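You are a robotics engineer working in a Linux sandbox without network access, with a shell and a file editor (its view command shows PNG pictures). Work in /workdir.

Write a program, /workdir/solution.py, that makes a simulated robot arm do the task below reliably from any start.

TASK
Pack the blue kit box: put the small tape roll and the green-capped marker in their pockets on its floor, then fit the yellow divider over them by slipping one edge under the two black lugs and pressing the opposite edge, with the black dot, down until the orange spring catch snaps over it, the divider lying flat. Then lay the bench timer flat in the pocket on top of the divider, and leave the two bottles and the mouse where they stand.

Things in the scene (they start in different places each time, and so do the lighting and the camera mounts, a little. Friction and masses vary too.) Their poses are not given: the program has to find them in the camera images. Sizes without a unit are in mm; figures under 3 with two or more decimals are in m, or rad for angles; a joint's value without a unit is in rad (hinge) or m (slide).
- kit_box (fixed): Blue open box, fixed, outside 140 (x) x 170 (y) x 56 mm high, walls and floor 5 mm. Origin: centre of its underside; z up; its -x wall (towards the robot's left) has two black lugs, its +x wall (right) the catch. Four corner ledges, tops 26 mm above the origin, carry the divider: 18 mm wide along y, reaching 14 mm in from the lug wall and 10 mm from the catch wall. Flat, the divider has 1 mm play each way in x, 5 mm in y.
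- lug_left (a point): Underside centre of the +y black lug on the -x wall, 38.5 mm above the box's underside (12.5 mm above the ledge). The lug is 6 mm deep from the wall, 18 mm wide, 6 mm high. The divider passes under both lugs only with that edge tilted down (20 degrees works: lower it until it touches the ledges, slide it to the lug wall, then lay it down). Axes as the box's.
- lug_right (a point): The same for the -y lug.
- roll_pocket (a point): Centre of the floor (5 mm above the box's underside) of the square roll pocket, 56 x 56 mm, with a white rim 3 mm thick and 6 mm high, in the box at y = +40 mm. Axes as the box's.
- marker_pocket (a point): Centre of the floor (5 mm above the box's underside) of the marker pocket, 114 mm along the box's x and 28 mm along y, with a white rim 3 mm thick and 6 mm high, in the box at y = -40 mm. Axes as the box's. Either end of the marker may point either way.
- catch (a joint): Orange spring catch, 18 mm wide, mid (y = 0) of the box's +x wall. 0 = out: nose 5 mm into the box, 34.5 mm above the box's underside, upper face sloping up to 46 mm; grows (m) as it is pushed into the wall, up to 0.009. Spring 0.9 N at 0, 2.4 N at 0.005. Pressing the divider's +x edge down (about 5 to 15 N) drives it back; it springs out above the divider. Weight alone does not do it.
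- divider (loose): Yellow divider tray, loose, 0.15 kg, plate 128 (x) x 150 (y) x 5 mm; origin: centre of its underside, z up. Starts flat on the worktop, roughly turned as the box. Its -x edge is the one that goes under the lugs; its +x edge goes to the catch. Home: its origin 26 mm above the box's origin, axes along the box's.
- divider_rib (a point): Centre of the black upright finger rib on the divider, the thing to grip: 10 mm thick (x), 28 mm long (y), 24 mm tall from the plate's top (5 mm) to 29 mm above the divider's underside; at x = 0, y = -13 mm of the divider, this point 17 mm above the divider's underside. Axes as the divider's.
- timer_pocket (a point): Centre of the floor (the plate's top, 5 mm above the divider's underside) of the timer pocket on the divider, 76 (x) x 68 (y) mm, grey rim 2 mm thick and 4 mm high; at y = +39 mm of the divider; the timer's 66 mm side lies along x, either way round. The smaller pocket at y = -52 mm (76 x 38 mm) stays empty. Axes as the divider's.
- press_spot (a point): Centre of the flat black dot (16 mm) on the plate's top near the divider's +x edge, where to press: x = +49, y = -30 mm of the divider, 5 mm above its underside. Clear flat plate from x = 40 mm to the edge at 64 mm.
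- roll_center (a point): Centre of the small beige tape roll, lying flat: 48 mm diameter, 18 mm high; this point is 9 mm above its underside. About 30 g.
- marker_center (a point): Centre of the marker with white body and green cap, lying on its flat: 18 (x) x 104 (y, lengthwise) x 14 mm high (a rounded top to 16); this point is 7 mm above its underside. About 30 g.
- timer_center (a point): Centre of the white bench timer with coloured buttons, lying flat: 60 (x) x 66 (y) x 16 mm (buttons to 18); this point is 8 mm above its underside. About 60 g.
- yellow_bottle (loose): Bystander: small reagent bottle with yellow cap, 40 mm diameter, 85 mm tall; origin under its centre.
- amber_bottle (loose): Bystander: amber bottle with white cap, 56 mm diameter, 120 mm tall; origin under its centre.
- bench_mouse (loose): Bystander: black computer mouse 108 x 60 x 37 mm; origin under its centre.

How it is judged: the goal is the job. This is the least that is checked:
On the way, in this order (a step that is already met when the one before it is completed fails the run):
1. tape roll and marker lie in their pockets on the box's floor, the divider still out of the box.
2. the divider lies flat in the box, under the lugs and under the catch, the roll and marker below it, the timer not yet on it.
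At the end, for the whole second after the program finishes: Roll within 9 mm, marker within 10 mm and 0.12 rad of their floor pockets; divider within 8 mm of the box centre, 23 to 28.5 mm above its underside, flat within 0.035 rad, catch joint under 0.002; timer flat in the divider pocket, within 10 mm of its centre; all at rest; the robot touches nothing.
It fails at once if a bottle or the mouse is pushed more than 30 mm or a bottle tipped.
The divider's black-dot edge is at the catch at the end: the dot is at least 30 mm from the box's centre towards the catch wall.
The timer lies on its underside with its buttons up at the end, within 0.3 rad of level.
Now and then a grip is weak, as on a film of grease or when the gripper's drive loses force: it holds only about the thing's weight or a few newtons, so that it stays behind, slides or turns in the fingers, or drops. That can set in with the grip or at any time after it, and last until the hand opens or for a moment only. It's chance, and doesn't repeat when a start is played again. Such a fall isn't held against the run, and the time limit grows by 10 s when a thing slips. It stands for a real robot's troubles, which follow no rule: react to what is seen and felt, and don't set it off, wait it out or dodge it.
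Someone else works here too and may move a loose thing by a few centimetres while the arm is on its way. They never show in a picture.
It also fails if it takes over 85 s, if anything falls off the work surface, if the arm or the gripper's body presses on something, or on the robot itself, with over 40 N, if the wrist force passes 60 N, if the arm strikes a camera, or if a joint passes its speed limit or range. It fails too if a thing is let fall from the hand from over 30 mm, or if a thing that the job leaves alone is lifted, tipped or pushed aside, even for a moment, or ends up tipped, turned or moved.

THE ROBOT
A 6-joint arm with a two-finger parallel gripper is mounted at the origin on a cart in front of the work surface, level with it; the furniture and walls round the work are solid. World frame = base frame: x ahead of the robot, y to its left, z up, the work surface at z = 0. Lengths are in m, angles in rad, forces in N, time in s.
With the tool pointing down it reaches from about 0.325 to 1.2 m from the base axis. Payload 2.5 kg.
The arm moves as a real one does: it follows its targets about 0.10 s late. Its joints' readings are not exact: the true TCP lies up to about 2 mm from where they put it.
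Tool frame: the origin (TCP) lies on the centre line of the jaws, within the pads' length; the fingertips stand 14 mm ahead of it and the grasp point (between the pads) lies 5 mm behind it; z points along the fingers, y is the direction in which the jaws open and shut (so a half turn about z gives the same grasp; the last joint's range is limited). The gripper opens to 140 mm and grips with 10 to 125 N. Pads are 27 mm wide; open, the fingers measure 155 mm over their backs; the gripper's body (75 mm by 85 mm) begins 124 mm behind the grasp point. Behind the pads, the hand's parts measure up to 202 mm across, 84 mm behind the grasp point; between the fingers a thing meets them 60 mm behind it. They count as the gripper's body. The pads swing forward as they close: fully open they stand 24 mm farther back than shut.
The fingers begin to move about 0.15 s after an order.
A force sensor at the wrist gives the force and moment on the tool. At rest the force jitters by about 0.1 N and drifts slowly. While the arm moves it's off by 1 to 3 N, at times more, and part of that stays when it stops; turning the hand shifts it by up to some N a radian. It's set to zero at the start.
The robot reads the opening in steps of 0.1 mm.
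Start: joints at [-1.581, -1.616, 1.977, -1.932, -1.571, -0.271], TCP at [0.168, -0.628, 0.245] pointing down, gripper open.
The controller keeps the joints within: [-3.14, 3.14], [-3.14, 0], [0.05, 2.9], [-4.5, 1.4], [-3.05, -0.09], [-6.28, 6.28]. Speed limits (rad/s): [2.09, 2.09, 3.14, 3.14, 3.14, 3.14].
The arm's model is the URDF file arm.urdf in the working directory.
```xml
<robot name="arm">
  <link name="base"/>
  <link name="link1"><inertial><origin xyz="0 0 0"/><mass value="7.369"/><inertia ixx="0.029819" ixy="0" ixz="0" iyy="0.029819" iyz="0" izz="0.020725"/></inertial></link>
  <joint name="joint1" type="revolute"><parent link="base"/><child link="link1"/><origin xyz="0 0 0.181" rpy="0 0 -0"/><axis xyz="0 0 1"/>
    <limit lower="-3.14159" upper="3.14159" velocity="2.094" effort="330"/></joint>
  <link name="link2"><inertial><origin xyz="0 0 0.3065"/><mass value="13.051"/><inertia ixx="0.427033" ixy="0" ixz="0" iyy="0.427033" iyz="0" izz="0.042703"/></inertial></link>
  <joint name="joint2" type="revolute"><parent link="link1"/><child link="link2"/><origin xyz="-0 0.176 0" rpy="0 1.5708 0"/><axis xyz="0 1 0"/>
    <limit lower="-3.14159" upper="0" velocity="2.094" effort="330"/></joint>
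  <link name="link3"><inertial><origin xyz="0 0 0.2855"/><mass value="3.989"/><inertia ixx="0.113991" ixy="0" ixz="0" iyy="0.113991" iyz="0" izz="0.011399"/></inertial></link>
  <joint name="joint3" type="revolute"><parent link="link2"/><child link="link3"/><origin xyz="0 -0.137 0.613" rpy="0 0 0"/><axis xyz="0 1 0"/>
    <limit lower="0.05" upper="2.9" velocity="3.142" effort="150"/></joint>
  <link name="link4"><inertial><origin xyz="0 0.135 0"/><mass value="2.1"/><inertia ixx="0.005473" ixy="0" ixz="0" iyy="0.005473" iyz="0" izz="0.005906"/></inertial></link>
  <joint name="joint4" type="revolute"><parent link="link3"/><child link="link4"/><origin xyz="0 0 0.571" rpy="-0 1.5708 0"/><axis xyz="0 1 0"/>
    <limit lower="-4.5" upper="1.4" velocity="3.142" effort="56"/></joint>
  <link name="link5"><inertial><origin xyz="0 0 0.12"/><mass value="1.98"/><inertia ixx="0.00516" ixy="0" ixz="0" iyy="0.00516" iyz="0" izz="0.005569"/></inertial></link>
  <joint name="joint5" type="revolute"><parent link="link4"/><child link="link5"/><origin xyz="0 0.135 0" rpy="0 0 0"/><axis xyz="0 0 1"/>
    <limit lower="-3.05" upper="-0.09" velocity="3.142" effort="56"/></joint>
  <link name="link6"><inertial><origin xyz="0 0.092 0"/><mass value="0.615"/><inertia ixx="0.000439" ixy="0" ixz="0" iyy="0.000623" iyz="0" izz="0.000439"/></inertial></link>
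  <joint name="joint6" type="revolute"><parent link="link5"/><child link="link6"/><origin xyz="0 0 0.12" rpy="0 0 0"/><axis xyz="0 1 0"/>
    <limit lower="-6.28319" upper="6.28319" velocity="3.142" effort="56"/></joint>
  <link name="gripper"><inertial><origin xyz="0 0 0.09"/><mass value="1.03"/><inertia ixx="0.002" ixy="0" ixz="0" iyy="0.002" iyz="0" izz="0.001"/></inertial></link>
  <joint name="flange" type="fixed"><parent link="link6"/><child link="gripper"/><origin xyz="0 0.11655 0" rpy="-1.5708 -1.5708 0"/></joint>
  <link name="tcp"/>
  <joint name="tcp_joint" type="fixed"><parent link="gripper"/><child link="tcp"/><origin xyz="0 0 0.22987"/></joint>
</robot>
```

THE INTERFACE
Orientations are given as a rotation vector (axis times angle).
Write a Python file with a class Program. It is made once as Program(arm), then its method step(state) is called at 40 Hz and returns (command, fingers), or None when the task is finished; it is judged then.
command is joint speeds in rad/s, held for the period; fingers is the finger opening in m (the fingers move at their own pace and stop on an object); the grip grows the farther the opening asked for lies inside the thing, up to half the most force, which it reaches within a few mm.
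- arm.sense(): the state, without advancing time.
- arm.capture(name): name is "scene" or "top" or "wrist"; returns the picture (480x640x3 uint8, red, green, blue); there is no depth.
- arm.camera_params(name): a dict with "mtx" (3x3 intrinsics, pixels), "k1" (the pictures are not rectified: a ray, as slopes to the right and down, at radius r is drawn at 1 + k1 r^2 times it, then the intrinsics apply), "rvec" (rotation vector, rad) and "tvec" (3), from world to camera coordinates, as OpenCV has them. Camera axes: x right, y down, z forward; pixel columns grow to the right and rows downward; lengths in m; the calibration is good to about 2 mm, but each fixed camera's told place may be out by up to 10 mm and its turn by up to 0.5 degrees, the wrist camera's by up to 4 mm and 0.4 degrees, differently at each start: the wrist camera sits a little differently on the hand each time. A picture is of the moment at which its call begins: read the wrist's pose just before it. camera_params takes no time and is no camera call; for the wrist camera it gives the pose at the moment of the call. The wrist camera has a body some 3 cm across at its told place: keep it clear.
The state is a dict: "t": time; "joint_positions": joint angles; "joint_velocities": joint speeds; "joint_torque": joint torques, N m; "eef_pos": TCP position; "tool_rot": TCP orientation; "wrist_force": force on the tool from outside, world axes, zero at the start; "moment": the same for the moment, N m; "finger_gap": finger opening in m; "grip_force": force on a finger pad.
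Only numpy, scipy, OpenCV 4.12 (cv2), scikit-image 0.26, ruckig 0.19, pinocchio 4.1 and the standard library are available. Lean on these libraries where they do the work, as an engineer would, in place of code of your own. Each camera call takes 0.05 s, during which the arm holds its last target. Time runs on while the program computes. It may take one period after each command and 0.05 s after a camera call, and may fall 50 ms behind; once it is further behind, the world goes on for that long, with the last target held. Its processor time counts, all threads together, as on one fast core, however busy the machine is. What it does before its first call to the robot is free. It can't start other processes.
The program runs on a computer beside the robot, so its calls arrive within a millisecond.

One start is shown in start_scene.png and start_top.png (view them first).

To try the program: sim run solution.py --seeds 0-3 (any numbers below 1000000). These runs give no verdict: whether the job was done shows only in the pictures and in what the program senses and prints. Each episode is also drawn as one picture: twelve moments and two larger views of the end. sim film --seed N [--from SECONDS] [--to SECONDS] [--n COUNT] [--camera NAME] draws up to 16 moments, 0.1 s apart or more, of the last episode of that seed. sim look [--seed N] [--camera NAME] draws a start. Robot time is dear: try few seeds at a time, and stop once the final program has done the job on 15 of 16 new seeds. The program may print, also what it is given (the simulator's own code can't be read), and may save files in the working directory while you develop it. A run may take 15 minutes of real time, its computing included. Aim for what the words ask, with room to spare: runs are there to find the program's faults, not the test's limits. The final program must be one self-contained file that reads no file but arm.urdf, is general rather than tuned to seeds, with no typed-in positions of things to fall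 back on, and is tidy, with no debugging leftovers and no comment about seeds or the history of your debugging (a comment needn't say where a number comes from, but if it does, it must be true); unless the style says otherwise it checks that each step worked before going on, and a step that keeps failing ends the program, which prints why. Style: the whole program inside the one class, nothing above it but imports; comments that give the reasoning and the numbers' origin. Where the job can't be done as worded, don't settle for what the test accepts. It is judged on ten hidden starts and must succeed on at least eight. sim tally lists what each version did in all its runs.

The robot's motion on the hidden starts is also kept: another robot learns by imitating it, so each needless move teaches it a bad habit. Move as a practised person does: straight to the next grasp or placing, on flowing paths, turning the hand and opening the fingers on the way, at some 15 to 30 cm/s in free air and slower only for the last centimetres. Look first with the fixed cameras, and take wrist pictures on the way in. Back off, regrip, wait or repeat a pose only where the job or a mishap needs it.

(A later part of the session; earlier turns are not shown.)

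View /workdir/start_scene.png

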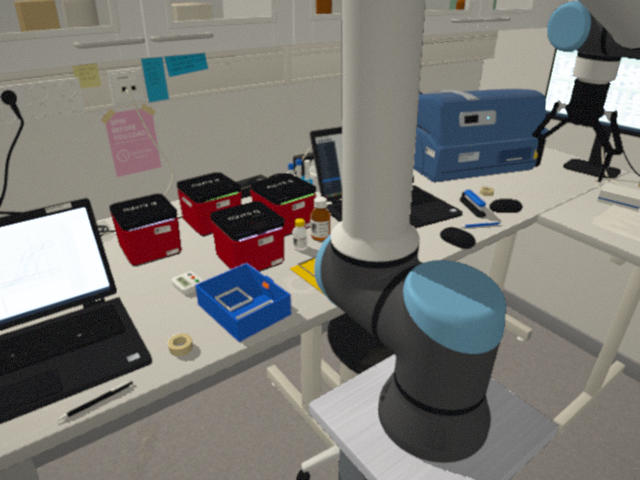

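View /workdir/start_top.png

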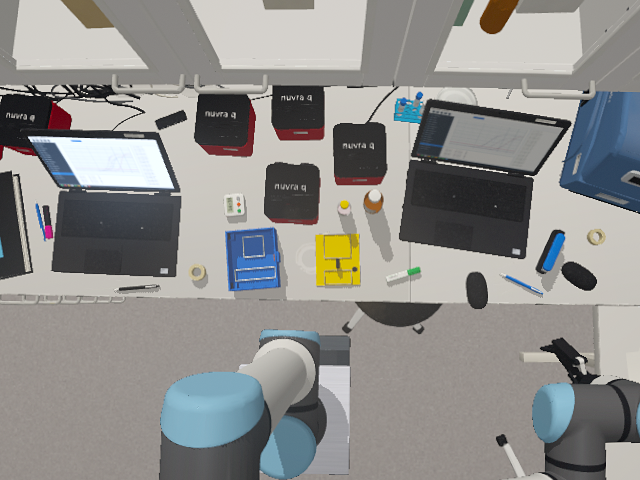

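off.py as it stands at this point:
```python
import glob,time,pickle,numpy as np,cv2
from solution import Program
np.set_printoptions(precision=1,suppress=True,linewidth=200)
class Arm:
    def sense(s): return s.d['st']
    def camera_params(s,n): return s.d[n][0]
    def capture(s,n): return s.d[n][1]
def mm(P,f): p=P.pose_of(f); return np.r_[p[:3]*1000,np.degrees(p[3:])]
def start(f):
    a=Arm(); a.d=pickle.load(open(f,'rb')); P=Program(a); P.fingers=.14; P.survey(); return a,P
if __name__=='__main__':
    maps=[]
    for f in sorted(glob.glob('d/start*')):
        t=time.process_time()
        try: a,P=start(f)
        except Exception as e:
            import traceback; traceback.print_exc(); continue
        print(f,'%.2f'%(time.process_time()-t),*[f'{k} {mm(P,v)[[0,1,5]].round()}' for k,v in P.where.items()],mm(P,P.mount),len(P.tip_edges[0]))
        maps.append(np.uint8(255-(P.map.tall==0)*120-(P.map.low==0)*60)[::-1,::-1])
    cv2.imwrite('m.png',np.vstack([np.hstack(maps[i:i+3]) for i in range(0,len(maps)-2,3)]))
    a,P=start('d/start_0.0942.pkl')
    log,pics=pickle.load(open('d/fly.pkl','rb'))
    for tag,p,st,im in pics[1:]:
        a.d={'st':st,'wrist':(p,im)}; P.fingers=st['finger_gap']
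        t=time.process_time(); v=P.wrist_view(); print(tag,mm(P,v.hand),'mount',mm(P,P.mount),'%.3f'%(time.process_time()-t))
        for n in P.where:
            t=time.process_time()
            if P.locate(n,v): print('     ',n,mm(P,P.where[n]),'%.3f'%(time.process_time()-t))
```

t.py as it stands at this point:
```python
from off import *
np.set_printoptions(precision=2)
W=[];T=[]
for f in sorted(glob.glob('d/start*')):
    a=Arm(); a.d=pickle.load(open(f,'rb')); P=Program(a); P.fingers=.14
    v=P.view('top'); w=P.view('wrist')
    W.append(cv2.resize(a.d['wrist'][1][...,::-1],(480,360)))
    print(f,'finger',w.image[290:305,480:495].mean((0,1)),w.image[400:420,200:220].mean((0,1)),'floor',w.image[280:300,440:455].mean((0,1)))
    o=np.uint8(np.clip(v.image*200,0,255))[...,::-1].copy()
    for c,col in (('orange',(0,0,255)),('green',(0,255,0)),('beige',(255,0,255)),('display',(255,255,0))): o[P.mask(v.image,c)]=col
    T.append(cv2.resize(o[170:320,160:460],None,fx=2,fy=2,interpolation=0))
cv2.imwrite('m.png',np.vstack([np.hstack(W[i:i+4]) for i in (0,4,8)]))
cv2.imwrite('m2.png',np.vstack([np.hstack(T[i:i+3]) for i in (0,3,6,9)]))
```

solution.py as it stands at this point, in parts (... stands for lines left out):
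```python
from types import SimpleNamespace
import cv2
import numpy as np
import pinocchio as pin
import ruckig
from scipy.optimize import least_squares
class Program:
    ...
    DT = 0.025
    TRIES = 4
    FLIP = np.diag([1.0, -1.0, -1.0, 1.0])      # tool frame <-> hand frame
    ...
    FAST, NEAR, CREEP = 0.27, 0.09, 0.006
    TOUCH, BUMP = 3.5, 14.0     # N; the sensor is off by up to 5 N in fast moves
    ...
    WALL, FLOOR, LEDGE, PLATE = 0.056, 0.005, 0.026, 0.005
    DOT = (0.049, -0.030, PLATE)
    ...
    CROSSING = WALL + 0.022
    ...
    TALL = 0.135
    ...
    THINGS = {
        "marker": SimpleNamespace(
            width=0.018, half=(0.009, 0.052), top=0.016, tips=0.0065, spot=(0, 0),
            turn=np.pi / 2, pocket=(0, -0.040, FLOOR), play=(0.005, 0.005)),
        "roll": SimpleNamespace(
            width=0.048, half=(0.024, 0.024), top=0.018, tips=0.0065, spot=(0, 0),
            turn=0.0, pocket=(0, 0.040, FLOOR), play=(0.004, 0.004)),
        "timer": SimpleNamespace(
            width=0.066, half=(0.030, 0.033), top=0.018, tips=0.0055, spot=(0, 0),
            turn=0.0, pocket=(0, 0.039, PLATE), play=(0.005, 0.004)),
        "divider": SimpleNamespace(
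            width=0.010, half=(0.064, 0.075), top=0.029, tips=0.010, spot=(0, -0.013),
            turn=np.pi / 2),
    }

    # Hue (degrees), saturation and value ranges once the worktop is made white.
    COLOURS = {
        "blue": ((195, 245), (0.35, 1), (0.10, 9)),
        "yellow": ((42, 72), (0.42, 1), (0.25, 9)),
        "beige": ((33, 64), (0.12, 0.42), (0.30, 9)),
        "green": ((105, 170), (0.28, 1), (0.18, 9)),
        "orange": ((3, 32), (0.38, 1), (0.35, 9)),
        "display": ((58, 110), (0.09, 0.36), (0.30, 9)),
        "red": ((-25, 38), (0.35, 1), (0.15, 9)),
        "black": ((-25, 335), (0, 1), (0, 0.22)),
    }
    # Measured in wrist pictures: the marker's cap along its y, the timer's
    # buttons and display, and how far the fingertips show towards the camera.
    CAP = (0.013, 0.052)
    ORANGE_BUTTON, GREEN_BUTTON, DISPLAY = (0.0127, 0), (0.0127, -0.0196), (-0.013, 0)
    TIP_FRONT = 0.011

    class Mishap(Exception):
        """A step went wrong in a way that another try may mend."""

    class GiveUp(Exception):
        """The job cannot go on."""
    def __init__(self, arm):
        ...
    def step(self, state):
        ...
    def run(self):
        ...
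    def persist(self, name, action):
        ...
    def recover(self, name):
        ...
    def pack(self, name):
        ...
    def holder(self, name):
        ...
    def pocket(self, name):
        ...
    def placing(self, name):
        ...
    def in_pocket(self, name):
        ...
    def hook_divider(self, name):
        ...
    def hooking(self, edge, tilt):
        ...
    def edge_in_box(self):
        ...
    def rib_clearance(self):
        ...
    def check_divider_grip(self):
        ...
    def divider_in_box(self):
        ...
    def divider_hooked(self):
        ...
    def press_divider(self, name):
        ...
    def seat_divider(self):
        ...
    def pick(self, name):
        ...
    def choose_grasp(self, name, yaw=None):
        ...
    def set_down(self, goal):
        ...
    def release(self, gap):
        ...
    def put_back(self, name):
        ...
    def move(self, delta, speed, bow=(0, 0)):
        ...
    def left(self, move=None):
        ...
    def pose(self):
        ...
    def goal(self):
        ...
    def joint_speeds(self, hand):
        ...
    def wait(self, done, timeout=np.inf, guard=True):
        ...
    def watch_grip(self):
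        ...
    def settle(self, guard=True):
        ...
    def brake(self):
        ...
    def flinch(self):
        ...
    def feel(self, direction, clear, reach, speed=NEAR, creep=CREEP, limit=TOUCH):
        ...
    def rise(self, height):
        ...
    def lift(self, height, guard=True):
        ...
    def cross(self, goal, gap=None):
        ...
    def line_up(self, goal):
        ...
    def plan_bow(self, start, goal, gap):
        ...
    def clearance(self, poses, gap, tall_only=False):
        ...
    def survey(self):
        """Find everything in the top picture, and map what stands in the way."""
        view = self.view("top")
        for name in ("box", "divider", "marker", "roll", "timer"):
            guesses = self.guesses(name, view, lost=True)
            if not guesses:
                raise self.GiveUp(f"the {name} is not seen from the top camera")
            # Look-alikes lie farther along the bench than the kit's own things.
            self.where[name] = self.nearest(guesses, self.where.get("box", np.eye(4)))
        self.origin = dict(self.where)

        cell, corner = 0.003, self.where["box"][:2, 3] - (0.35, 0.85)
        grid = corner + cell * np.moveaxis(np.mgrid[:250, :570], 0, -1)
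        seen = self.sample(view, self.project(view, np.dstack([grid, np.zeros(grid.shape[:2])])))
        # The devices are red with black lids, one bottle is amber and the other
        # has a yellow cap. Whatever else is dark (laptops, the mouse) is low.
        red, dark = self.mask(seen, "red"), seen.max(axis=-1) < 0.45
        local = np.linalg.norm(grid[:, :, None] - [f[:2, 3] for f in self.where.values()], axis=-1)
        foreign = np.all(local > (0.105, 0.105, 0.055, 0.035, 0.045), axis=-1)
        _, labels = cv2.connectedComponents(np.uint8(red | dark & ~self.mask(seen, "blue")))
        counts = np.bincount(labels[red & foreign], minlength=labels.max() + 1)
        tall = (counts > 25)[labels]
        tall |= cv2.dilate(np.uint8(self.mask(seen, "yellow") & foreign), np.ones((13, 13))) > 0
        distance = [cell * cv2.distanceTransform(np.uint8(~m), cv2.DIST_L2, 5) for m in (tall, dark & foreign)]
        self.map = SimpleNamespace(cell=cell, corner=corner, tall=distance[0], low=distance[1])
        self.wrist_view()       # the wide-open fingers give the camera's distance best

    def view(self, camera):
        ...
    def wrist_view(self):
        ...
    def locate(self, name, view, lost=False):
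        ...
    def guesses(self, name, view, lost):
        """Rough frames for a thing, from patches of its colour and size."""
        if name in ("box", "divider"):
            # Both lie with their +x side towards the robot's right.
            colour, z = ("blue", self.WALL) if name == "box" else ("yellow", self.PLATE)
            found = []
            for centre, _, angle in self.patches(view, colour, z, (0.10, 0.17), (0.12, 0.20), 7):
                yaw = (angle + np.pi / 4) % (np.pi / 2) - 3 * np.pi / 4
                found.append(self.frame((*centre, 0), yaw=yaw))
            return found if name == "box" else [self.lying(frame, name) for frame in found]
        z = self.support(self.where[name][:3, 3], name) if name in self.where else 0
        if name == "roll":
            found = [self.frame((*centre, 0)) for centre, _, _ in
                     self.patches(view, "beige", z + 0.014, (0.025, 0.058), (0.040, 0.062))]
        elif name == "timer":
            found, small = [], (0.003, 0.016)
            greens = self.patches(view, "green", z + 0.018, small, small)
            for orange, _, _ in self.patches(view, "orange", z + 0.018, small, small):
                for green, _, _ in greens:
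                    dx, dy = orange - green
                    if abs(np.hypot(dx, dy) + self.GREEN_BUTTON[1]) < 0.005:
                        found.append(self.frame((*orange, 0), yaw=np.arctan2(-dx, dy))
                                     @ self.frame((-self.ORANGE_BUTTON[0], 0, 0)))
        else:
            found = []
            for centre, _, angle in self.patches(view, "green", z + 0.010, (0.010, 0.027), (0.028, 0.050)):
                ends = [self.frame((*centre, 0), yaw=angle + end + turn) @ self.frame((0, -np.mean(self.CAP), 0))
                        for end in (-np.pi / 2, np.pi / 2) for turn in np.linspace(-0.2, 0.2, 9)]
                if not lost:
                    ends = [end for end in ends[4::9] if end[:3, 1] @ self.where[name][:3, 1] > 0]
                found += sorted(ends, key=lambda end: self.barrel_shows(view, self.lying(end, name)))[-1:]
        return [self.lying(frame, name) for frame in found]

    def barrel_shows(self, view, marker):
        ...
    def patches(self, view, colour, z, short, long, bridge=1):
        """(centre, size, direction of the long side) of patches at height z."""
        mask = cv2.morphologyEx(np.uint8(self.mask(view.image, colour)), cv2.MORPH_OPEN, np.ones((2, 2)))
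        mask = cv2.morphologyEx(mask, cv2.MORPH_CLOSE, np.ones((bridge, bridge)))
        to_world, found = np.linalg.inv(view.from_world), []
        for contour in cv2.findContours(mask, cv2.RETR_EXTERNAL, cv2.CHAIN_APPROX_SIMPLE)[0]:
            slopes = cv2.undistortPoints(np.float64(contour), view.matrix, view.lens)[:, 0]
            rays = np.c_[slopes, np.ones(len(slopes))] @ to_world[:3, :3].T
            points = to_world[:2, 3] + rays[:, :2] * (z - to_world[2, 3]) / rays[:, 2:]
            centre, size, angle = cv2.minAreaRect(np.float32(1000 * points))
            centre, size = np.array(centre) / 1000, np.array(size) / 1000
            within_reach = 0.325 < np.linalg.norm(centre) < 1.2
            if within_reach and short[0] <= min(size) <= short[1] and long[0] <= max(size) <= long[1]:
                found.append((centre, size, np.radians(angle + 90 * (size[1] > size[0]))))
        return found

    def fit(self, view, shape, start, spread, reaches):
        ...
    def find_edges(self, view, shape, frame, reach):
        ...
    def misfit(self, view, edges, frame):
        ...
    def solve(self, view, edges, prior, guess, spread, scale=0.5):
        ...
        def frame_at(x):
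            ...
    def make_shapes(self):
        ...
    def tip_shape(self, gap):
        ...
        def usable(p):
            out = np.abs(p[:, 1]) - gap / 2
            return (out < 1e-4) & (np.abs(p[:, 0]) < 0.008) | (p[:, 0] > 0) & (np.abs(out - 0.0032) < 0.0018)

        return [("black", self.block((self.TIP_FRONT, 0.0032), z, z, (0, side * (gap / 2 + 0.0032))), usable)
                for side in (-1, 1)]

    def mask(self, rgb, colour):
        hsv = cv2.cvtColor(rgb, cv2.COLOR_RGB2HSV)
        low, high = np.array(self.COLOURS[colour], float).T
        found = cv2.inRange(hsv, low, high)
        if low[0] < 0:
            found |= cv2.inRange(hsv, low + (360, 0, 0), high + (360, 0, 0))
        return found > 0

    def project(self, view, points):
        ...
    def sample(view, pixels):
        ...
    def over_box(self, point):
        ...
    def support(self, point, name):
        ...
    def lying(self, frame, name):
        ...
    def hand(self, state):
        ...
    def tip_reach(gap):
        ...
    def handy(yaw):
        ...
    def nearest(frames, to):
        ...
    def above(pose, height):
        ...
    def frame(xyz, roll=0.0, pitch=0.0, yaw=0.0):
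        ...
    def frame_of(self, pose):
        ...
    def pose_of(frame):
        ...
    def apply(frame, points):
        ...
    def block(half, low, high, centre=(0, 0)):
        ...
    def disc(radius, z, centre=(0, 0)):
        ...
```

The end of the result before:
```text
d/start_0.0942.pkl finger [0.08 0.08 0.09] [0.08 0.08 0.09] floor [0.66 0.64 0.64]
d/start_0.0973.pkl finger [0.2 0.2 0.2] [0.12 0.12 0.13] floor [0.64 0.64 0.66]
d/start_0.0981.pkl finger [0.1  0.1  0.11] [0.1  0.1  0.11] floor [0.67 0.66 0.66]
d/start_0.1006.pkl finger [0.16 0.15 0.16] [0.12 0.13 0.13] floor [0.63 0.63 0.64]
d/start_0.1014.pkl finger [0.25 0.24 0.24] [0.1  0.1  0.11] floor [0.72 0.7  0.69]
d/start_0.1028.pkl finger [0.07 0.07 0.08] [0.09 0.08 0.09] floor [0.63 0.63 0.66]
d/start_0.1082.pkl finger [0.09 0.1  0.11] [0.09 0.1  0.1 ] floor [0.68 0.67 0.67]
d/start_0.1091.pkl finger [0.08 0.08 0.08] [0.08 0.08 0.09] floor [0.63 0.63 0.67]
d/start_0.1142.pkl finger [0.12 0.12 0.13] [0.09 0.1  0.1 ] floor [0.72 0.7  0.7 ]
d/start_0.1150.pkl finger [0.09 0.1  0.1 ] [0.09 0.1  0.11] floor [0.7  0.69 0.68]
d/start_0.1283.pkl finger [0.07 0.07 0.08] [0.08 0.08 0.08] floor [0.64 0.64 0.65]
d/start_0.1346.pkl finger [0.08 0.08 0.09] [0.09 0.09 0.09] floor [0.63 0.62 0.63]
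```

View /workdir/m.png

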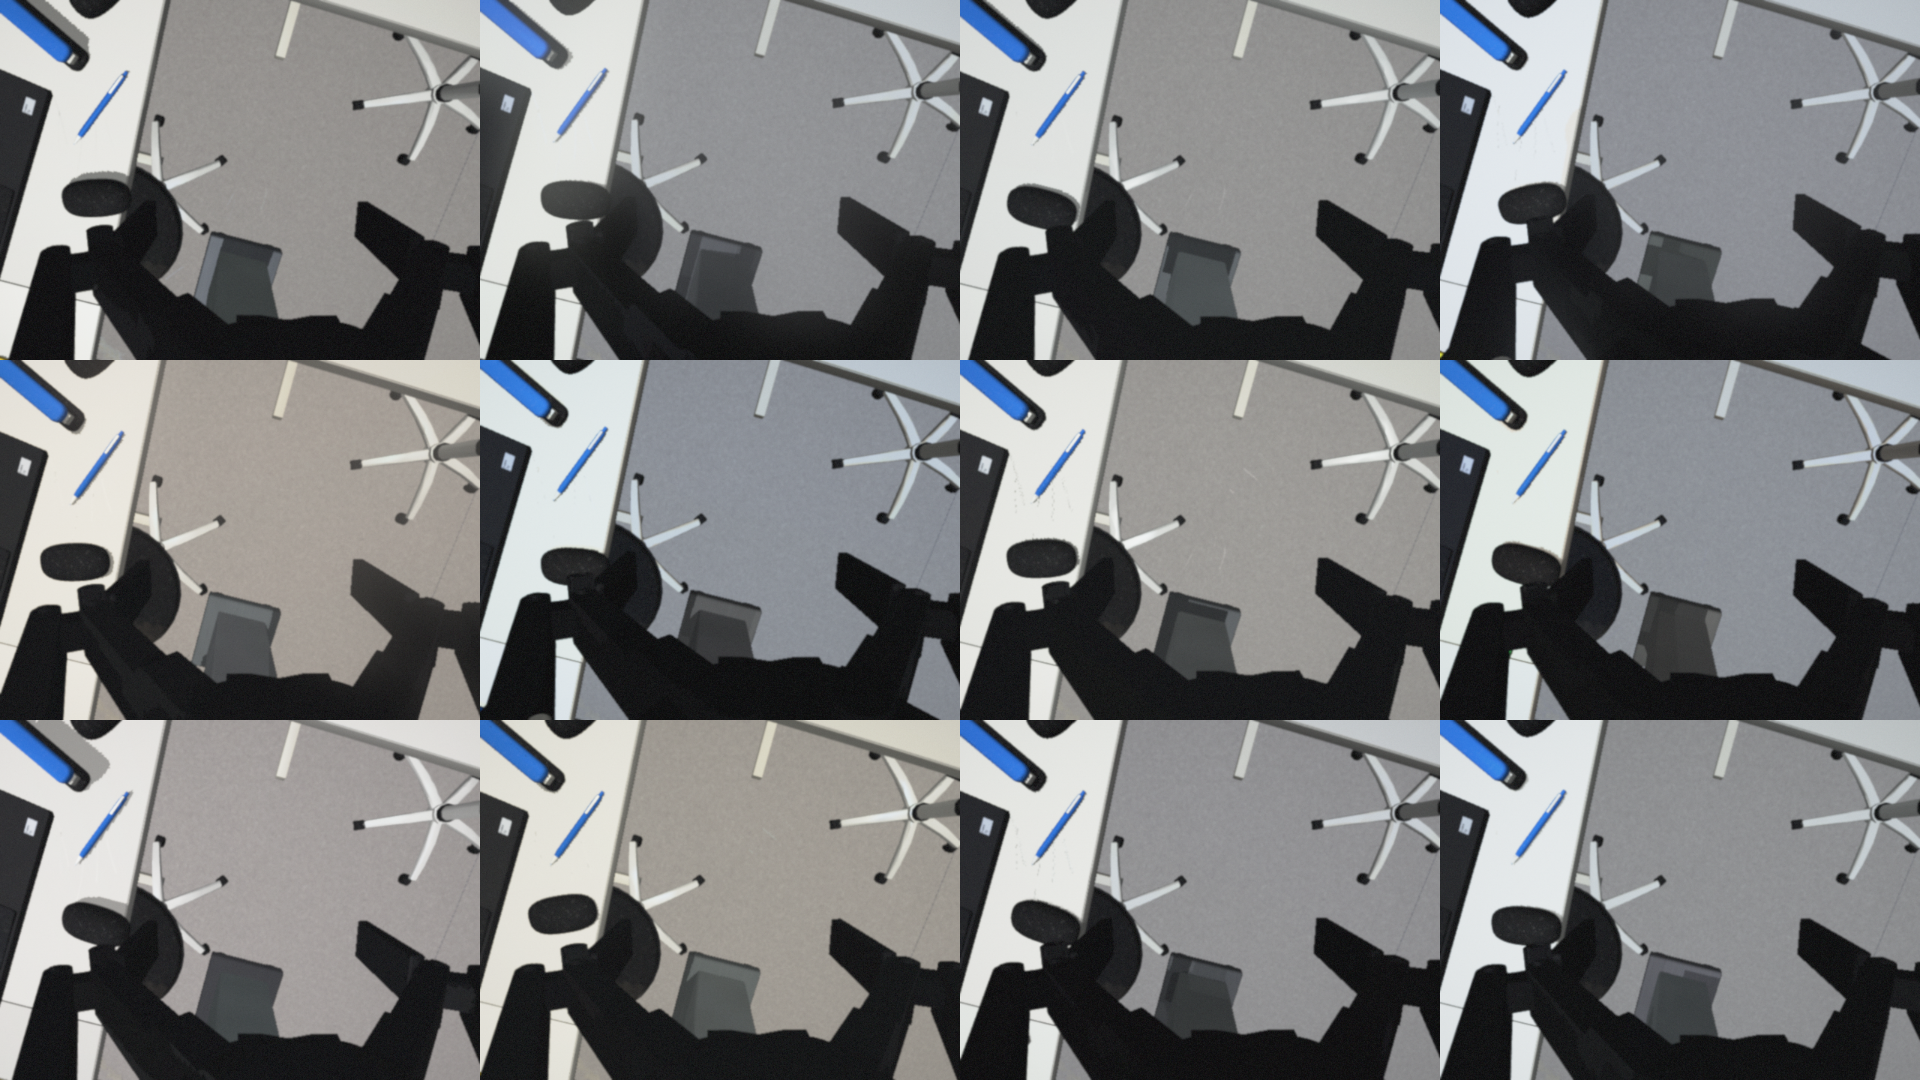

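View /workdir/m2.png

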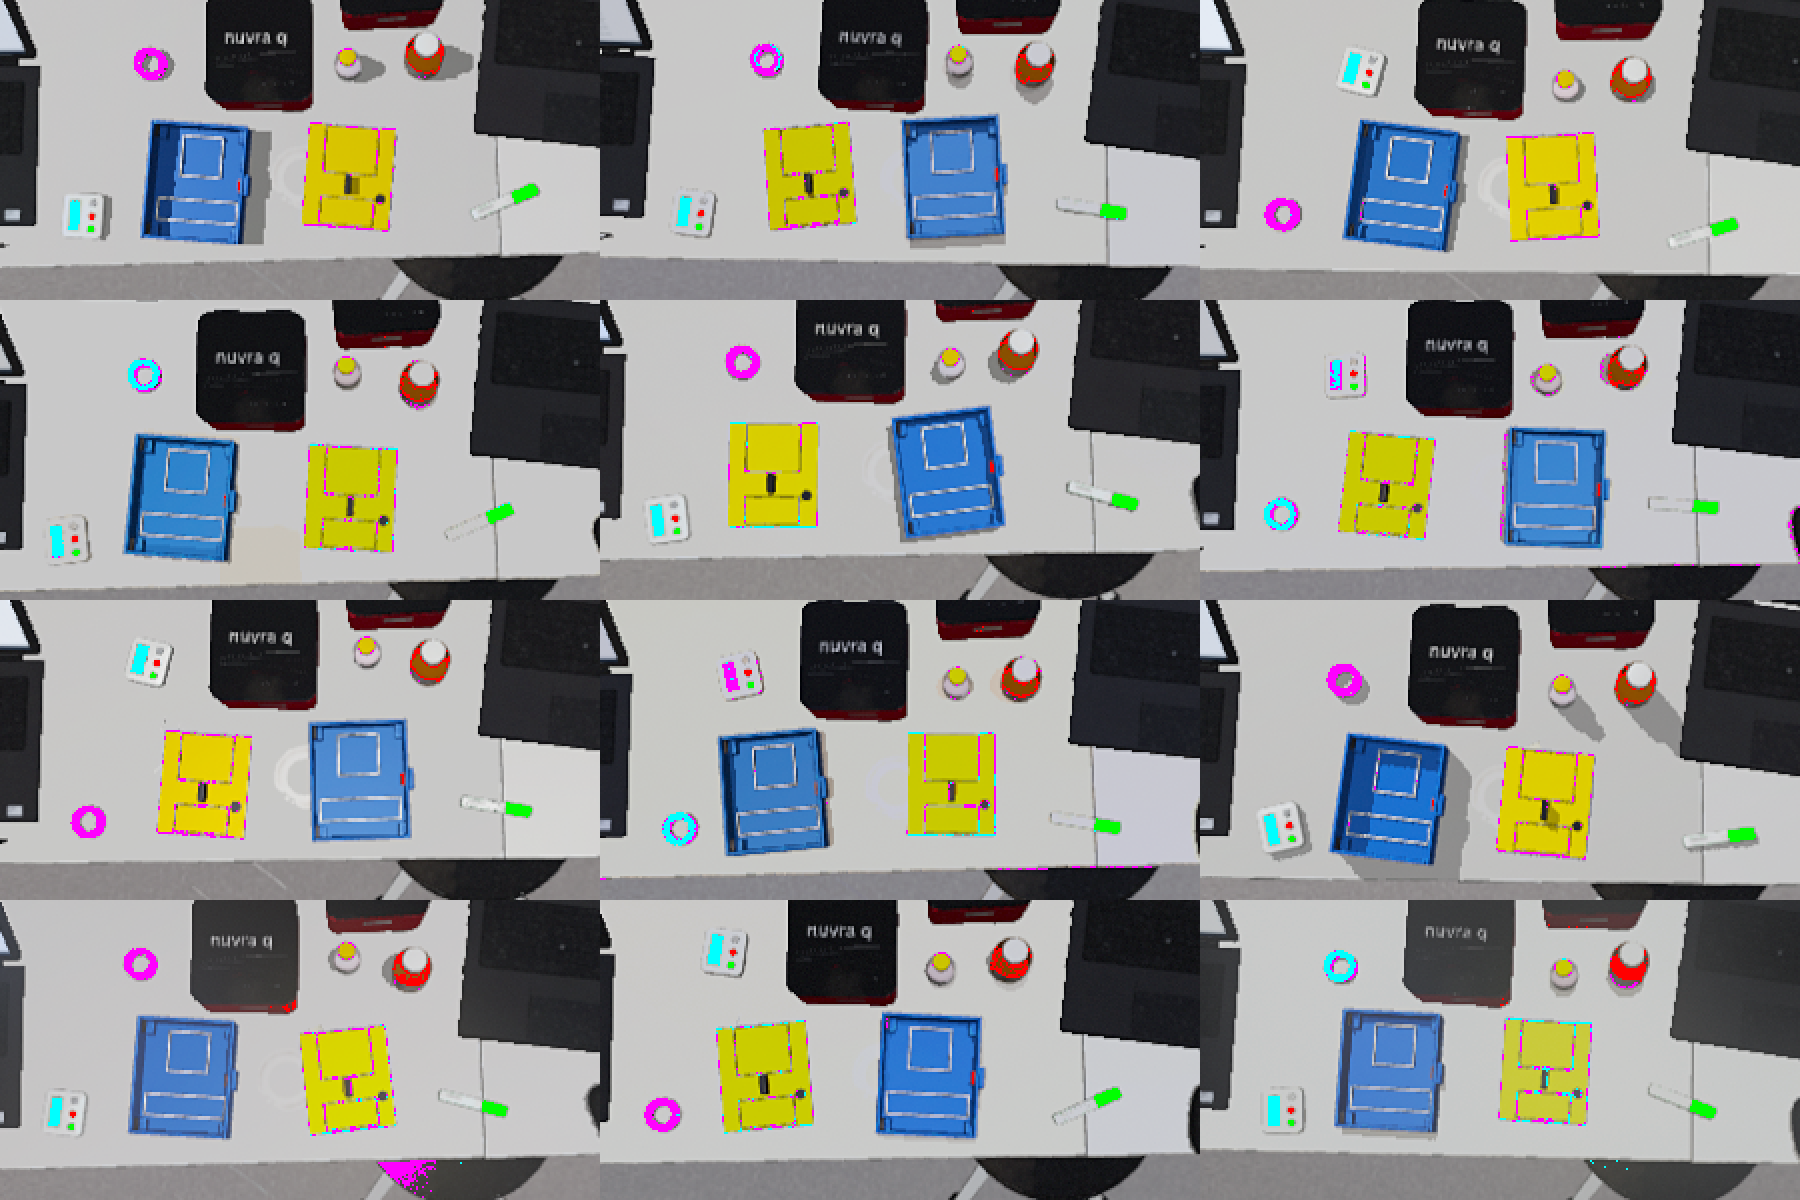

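```bash
cd /workdir; cat > ed.py <<'E'
def ed(*pairs,f='solution.py'):
    s=open(f).read()
    for a,b in zip(pairs[::2],pairs[1::2]):
        assert s.count(a)==1,(s.count(a),a)
        s=s.replace(a,b)
    open(f,'w').write(s)
E
python3 - <<'E'
from ed import ed
ed('''(0.35, 1), (0.10, 9)),''','''(0.30, 1), (0.18, 9)),''',
'((42, 72), (0.42, 1)','((40, 76), (0.42, 1)',
'((33, 64), (0.12, 0.42), (0.30, 9))','((28, 76), (0.11, 0.42), (0.36, 9))',
'((58, 110), (0.09, 0.36), (0.30, 9))','((45, 115), (0.08, 0.36), (0.36, 9))',
'((105, 170), (0.28, 1), (0.18, 9))','((105, 170), (0.25, 1), (0.22, 9))',
'((3, 32), (0.38, 1)','((3, 34), (0.32, 1)',
'((-25, 38), (0.35, 1)','((-25, 38), (0.28, 1)',
'''        "black": ((-25, 335), (0, 1), (0, 0.22)),\n''','',
'''    def mask(self, rgb, colour):
''','''    def mask(self, rgb, colour):
        if colour == "black":       # glare on the lens lifts black to a dark grey
            return (rgb.max(axis=-1) < 0.35) & (np.ptp(rgb, axis=-1) < 0.08)
''',
'''            found = [self.frame((*centre, 0)) for centre, _, _ in
                     self.patches(view, "beige", z + 0.014, (0.025, 0.058), (0.040, 0.062))]
''','''            found = []
            for centre, _ in self.patches(view, "beige", z + 0.014, (0.028, 0.060), (0.040, 0.064)):
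                ring = self.sample(view, self.project(view, self.disc(0.019, z + 0.018, centre)[None]))
                if np.mean(self.mask(ring, "beige") | self.mask(ring, "black")) > 0.7:
                    found.append(self.frame((*centre, 0)))
''',
'for centre, _, angle in self.patches(view, colour','for centre, angle in self.patches(view, colour',
'for orange, _, _ in','for orange, _ in','for green, _, _ in','for green, _ in',
'for centre, _, angle in self.patches(view, "green"','for centre, angle in self.patches(view, "green"',
'(0.003, 0.016)','(0.004, 0.018)','(0.010, 0.027), (0.028, 0.050)','(0.010, 0.028), (0.028, 0.052)',
'(centre, size, direction of the long side)','(centre, direction of the long side)',
'''        mask = cv2.morphologyEx(np.uint8(self.mask(view.image, colour)), cv2.MORPH_OPEN, np.ones((2, 2)))
        mask = cv2.morphologyEx(mask, cv2.MORPH_CLOSE, np.ones((bridge, bridge)))
        to_world, found = np.linalg.inv(view.from_world), []
        for contour in cv2.findContours(mask, cv2.RETR_EXTERNAL, cv2.CHAIN_APPROX_SIMPLE)[0]:
''','''        mask = np.uint8(self.mask(view.image, colour))
        to_world, found = np.linalg.inv(view.from_world), []
        pixel = (to_world[2, 3] - z) / view.matrix[0, 0]
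        if short[0] > 8 * pixel:    # big enough to survive the removal of colour fringes
            mask = cv2.morphologyEx(mask, cv2.MORPH_OPEN, np.ones((3, 3)))
        mask = cv2.morphologyEx(mask, cv2.MORPH_CLOSE, np.ones((bridge, bridge)))
        for contour in cv2.findContours(mask, cv2.RETR_LIST, cv2.CHAIN_APPROX_SIMPLE)[0]:
            # Holes run the other way round and have a positive area.
            if cv2.contourArea(contour, True) > 0 or max(cv2.boundingRect(contour)[2:]) * pixel < long[0] / 2:
                continue
''',
'np.array(size) / 1000','np.array(size) / 1000 + pixel',
'found.append((centre, size, np','found.append((centre, np',
'short[0] > 8 * pixel','short[0] > 12 * pixel',
'''        tall = (counts > 25)[labels]
''','''        near_red = cv2.distanceTransform(np.uint8(~(red & foreign)), cv2.DIST_L2, 5) * cell < 0.17
        tall = (counts > 25)[labels] & near_red
''')
E
python3 off.py
```

```text
d/start_0.0942.pkl 0.09 box [462. 109. -96.] divider [ 467. -107.  -96.] marker [ 421. -336. -156.] roll [646. 184.   0.] timer [419. 284. -95.] [-1.5 -1.   0.9 -0.  -0.  -0. ] 18
d/start_0.0973.pkl 0.06 box [ 471. -103.  -86.] divider [474. 114. -85.] marker [ 426. -301.  178.] roll [647. 181.   0.] timer [419. 283. -96.] [ 1.7 -2.7  0.7 -0.   0.   0. ] 18
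d/start_0.0981.pkl 0.07 box [466. 105. -97.] divider [ 467. -102.  -87.] marker [ 400. -319. -165.] roll [426. 288.   0.] timer [ 636.  178. -103.] [-0.5 -1.7  0.9 -0.   0.  -0. ] 18
d/start_0.1006.pkl 0.07 box [457. 115. -96.] divider [ 450. -118.  -95.] marker [ 410. -300. -161.] roll [639. 174.   0.] timer [404. 288. -86.] [ 3.3  0.1 -0.9  0.   0.   0. ] 18
d/start_0.1014.pkl 0.07 box [ 447. -111.  -84.] divider [451. 145. -91.] marker [ 409. -329.  168.] roll [615. 187.   0.] timer [388. 296. -83.] [-0.2  1.5 -0.6  0.   0.   0. ] 18
d/start_0.1028.pkl 0.08 box [ 449. -125.  -93.] divider [462. 127. -97.] marker [ 425. -308.  169.] roll [422. 281.   0.] timer [626. 187. -87.] [ 4.4 -1.5 -0.5  0.   0.   0. ] 18
d/start_0.1082.pkl 0.07 box [ 452. -131.  -88.] divider [451. 100. -95.] marker [ 411. -329.  173.] roll [397. 270.   0.] timer [ 635.  181. -108.] [ 0.9 -1.3  0.3 -0.   0.   0. ] 18
d/start_0.1091.pkl 0.09 box [455. 126. -86.] divider [ 463. -125.  -92.] marker [ 401. -320.  166.] roll [408. 270.   0.] timer [631. 182. -76.] [-0.1 -0.1  0.1 -0.  -0.  -0. ] 17
d/start_0.1142.pkl 0.07 box [439. 111. -97.] divider [ 439. -104.  -95.] marker [ 389. -354. -169.] roll [615. 193.   0.] timer [399. 275. -75.] [-1.  -1.5  0.9 -0.  -0.  -0. ] 18
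d/start_0.1150.pkl 0.07 box [464. 107. -95.] divider [ 457. -126.  -85.] marker [ 414. -309.  167.] roll [638. 177.   0.] timer [420. 289. -99.] [-0.3  2.4 -0.9  0.   0.   0. ] 18
d/start_0.1283.pkl 0.07 box [ 457. -107.  -93.] divider [461. 131. -85.] marker [ 412. -333. -155.] roll [407. 275.   0.] timer [642. 188. -98.] [ 0.8 -0.4 -0.1  0.   0.   0. ] 18
d/start_0.1346.pkl 0.07 box [456. 105. -91.] divider [ 464. -116.  -92.] marker [ 425. -319.  160.] roll [613. 192.   0.] timer [397. 267. -87.] [ 0.7 -2.7  1.  -0.   0.   0. ] 18
moving [ 343.5 -425.3  167.7    0.    -0.   -85. ] mount [-1.2 -0.9  1.3 -0.  -0.  -0.1] 0.010
      divider [ 467.1 -106.1    0.     0.     0.   -96.3] 0.026
      marker [ 416.5 -331.2    0.     0.     0.  -162.2] 0.011
marker [ 420. -340.  130.   -0.    0.  -90.] mount [-1.1 -1.   1.4 -0.  -0.  -0.1] 0.005
      divider [ 458.4 -106.1    0.     0.     0.   -96.3] 0.022
      marker [ 414.2 -333.9    0.     0.     0.  -158.8] 0.010
marker [ 420. -340.   60.   -0.    0.  -90.] mount [-1.1 -1.   1.6 -0.  -0.  -0.1] 0.006
      marker [ 414.5 -333.8    0.     0.     0.  -158.6] 0.011
moving [ 423.  -293.    76.2   -0.    -0.   -90. ] mount [-1.  -1.   1.9 -0.  -0.  -0.1] 0.006
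      divider [ 459.5 -105.2    0.     0.     0.   -96.4] 0.026
      marker [ 414.3 -332.3    0.     0.     0.  -158.9] 0.012
div [ 430. -110.  120.    0.   -0.  -90.] mount [-1.  -1.   2.  -0.  -0.  -0.1] 0.006
      box [460.1 111.4   0.    0.    0.  -95.9] 0.014
      divider [ 457.6 -107.1    0.     0.     0.   -96.2] 0.027
moving [430.2 -38.3 112.8   0.   -0.  -90. ] mount [-0.9 -1.   2.3 -0.  -0.  -0.1] 0.007
      divider [ 457.6 -106.5    0.     0.     0.   -95.9] 0.025
box [430. 120. 100.  -0.   0. -90.] mount [-0.9 -1.   2.3 -0.  -0.  -0.1] 0.005
      divider [ 458.6 -107.8    0.     0.     0.   -96. ] 0.024
      roll [632.7 182.3   0.    0.   -0.   13.4] 0.012
      timer [411.9 280.3   0.    0.    0.  -95.8] 0.015
timer [420. 290. 100.   0.   0. -90.] mount [-1.  -1.   2.  -0.  -0.  -0.1] 0.005
      roll [633.9 184.1   0.    0.    0.   -8.2] 0.013
      timer [410.9 281.9   0.    0.    0.  -94.1] 0.013
timer [420. 290.  50.  -0.  -0. -90.] mount [-1.  -1.   1.9 -0.  -0.  -0.1] 0.007
      box [454.4 112.5   0.    0.    0.  -95.6] 0.016
      roll [634.3 184.1   0.    0.    0.   -7.3] 0.012
      timer [410.8 281.9   0.    0.    0.  -93.9] 0.015
roll [500. 200. 150.   0.   0. -90.] mount [-1.  -1.   1.8 -0.   0.  -0.2] 0.007
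      box [452.8 112.9   0.    0.    0.  -95.8] 0.016
      roll [650.9 174.6   0.    0.    0.  -38.1] 0.015
      timer [410.8 281.9   0.    0.    0.  -93.9] 0.015
roll [645. 190. 140.  -0.   0. -90.] mount [-1.  -1.   1.8 -0.   0.  -0.2] 0.008
      box [452.6 112.4   0.    0.    0.  -95.5] 0.016
      roll [651.5 175.2   0.    0.   -0.    7.8] 0.017
      timer [412.1 281.4   0.    0.    0.  -93.9] 0.015
box [500. 120. 100.   0.   0.  -0.] mount [-1.  -1.   1.8 -0.   0.  -0.2] 0.006
      box [450.3 111.    0.    0.    0.  -95.3] 0.016
      divider [ 455.7 -110.8    0.     0.     0.   -96. ] 0.027
      roll [648.8 172.1   0.    0.   -0.   34. ] 0.015
      timer [410.  278.1   0.    0.    0.  -95.3] 0.015
div [ 460. -110.   80.    0.    0.   -0.] mount [-1.  -1.   1.8 -0.   0.  -0.2] 0.007
      box [450.3 110.2   0.    0.    0.  -95.7] 0.015
      divider [ 455.8 -110.     0.     0.     0.   -95.9] 0.030
shut [ 460. -240.   80.    0.    0.   -0.] mount [-1.  -1.   1.8 -0.   0.  -0.2] 0.001
      divider [ 455.9 -109.7    0.     0.     0.   -96. ] 0.026
      marker [ 411.4 -334.3    0.     0.     0.  -158.3] 0.013
shut [ 460. -240.   19.    0.    0.   -0.] mount [-1.  -1.   1.8 -0.   0.  -0.2] 0.002
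      divider [ 456.3 -109.     0.     0.     0.   -96.2] 0.029
      marker [ 412.3 -335.2    0.     0.     0.  -157.3] 0.012
```

```bash
cd /workdir; sed -i 's/TIP_FRONT = 0.011/TIP_FRONT = 0.013/' solution.py; cat >> off.py <<'E'
def overlay(P,v,name,frame,reach=3):
    e,vis=P.find_edges(v,P.shapes[name],frame,reach); m=P.misfit(v,e,frame)
    o=cv2.resize(np.uint8(np.clip(v.image*220,0,255))[...,::-1],None,fx=1.5,fy=1.5)
    for p,r in zip(e[:,3:5],m): cv2.circle(o,tuple(np.round((p+.5)*1.5-.5).astype(int).tolist()),2,(0,255,0) if abs(r)<1.5 else (0,0,255),-1)
    cv2.putText(o,f'{name} {len(e)}/{vis} good {np.sum(abs(m)<1.5)} rms {np.median(abs(m)):.2f}',(5,20),0,.7,(255,0,255),2)
    return o
E
cat > t.py <<'E'
from off import *
a,P=start('d/start_0.0942.pkl')
log,pics=pickle.load(open('d/fly.pkl','rb'))
V=[]
for tag,p,st,im in pics[1:]:
    a.d={'st':st,'wrist':(p,im)}; P.fingers=st['finger_gap']; V.append(P.wrist_view())
print(mm(P,P.mount))
for n,i in (('box',9),('divider',4),('roll',10),('timer',8),('marker',2)): print(P.locate(n,V[i]),mm(P,P.where[n]))
o=[overlay(P,V[i],n,P.where[n]) for n,i in (('box',6),('box',11),('divider',12),('timer',8))]
cv2.imwrite('m.png',np.vstack([np.hstack(o[:2]),np.hstack(o[2:])]))
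E
python3 t.py
```

View /workdir/m.png

```text
[-3.  -1.   1.8 -0.   0.  -0.2]
False [461.9 109.1   0.    0.    0.  -95.7]
True [ 457.6 -109.1    0.     0.     0.   -96.1]
True [651.5 173.3   0.    0.    0.  -10. ]
True [410.8 279.9   0.    0.    0.  -93.9]
True [ 414.5 -335.8    0.     0.     0.  -158.6]
```

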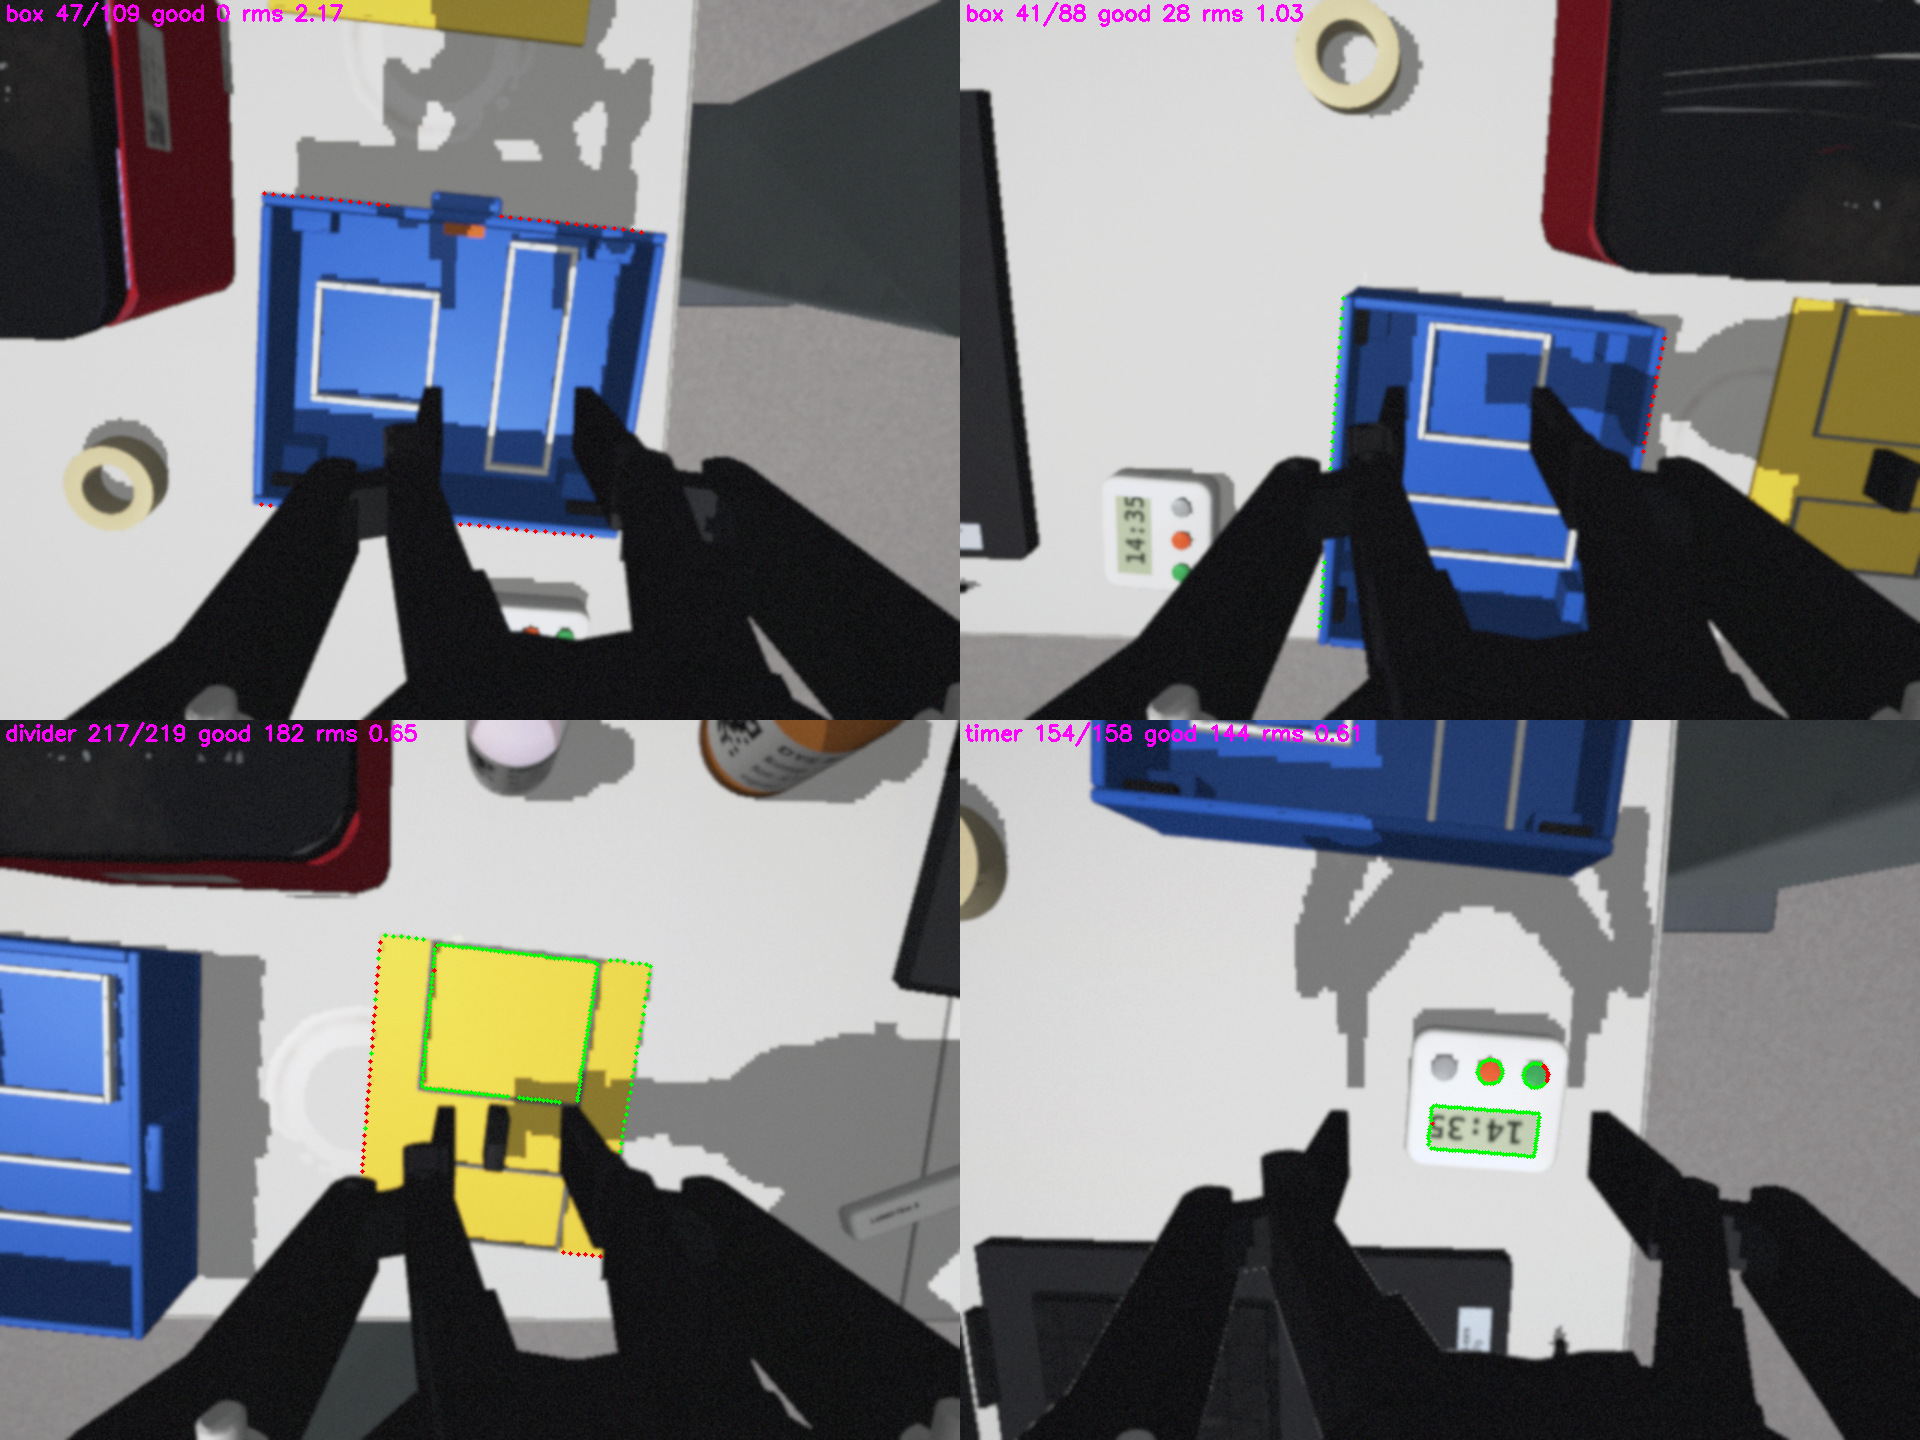

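```bash
cd /workdir; cat > ba.py <<'E'
from off import *
from scipy.optimize import least_squares
import copy
def ba(P,V,init):
    # V: views with told extrinsics; init: list of (name,key,view index,frame)
    obs=[];keys=[];fr={}
    for n,k,i,f in init:
        v=copy.copy(V[i]); v.from_world=v.told@P.mount@np.linalg.inv(v.hand)
        s=P.fit(v,P.shapes[n],f,(.02,.02,.01,1e-5,1e-5,.1),(30,10,4,3))
        if s is None: continue
        e,_=P.find_edges(v,P.shapes[n],s,3)
        if n=='divider': e=e[abs(e[:,0])>.04]
        print(n,i,mm(P,s),len(e),np.median(P.misfit(v,e,s)).round(2))
        if k not in keys: keys.append(k); fr[k]=P.pose_of(s)
        obs.append((keys.index(k),i,e,n))
    def res(x):
        M=P.frame_of(x[:6]); r=[]
        for k,i,e,n in obs:
            v=copy.copy(V[i]); v.from_world=v.told@M@np.linalg.inv(v.hand); v.matrix=v.matrix.copy(); v.matrix[[0,1],[0,1]]*=1+x[6]
            p=x[9+3*k:12+3*k]; r.append(P.misfit(v,e,P.frame((p[0],p[1],0),yaw=p[2]))-x[7 if n=='box' else 8])
        return np.r_[np.concatenate(r),x[:3]/.01,x[3:6]/.007,x[6]/.005,x[7:9]]
    x=np.r_[np.zeros(9),np.concatenate([fr[k][[0,1,5]] for k in keys])]
    s=least_squares(res,x,loss='soft_l1',f_scale=.5,x_scale='jac'); x=s.x
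    print('BA mount',x[:3]*1000,np.degrees(x[3:6]),'f%',x[6]*100,'bias',x[7:9],'med',np.median(abs(s.fun)),'finger mount',mm(P,P.mount))
    v=copy.copy(V[0]); v.from_world=v.told;v.matrix=v.matrix.copy(); v.matrix[[0,1],[0,1]]*=1+x[6]
    E=np.vstack(P.tip_edges); m=P.misfit(v,E,P.frame_of(x[:6]))
    for g in np.unique(np.round(abs(E[:,1])[abs(E[:,0])<.009],3)):
        print(' half gap',g,[np.mean(m[(abs(E[:,1]-sg*g)<.0006)&(abs(E[:,0])<.009)]).round(2) for sg in(-1,1)])
    print(' front',np.median(m[E[:,0]>.009]))
    return x
if __name__=='__main__':
    np.set_printoptions(precision=2)
    a,P=start('d/start_0.0942.pkl')
    log,pics=pickle.load(open('d/fly.pkl','rb'))
    V=[]
    for tag,p,st,im in pics[1:]:
        a.d={'st':st,'wrist':(p,im)}; P.fingers=st['finger_gap']; v=P.wrist_view(); v.told=v.from_world@v.hand@np.linalg.inv(P.mount); V.append(v)
    ba(P,V,[('box','box',i,P.frame((.452,.111,0),yaw=-1.67)) for i in (6,7,8,9,10,11,12)]+[('divider','d',i,P.frame((.457,-.109,0),yaw=-1.677)) for i in (4,5,12,13,14)])
E
python3 ba.py 2>&1 | grep -v -i -e warn -e 'ret ='
```

```text
  return _methods._mean(a, axis=axis, dtype=dtype,
box 6 [453.07 111.18  -4.82   0.     0.   -95.56] 110 -0.03
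box 7 [453.47 109.62  -4.46   0.     0.   -95.56] 63 -0.02
box 8 [453.64 109.95  -4.06   0.     0.   -95.57] 64 -0.04
box 9 [452.71 110.49  -4.35   0.     0.   -95.51] 132 -0.0
box 10 [451.2  110.96  -3.9    0.     0.   -95.55] 69 -0.01
box 11 [451.78 110.08  -4.57   0.     0.   -95.59] 88 -0.02
box 12 [451.57 112.69  -5.83   0.     0.   -95.67] 66 -0.05
divider 4 [ 458.13 -108.85   -2.99    0.      0.    -95.97] 89 0.19
divider 5 [ 458.27 -108.42   -3.66    0.      0.    -96.12] 101 0.31
divider 12 [ 457.62 -109.88   -2.22    0.      0.    -96.  ] 75 0.32
divider 13 [ 457.59 -108.52   -3.96    0.      0.    -95.98] 95 0.24
divider 14 [ 458.02 -108.46   -2.46    0.      0.    -96.04] 73 0.3
BA mount [-3.27 -0.63 -0.49] [-0.33  0.1  -0.15] f% 0.039899622437703806 bias [1.03 0.64] med 0.30833016920509476 finger mount [-2.99 -1.01  1.83 -0.    0.   -0.17]
 half gap 0.025 [np.float64(1.5), np.float64(-0.17)]
 half gap 0.045 [np.float64(1.57), np.float64(-0.09)]
 half gap 0.07 [np.float64(1.58), np.float64(nan)]
 front 0.5369695590555714
```

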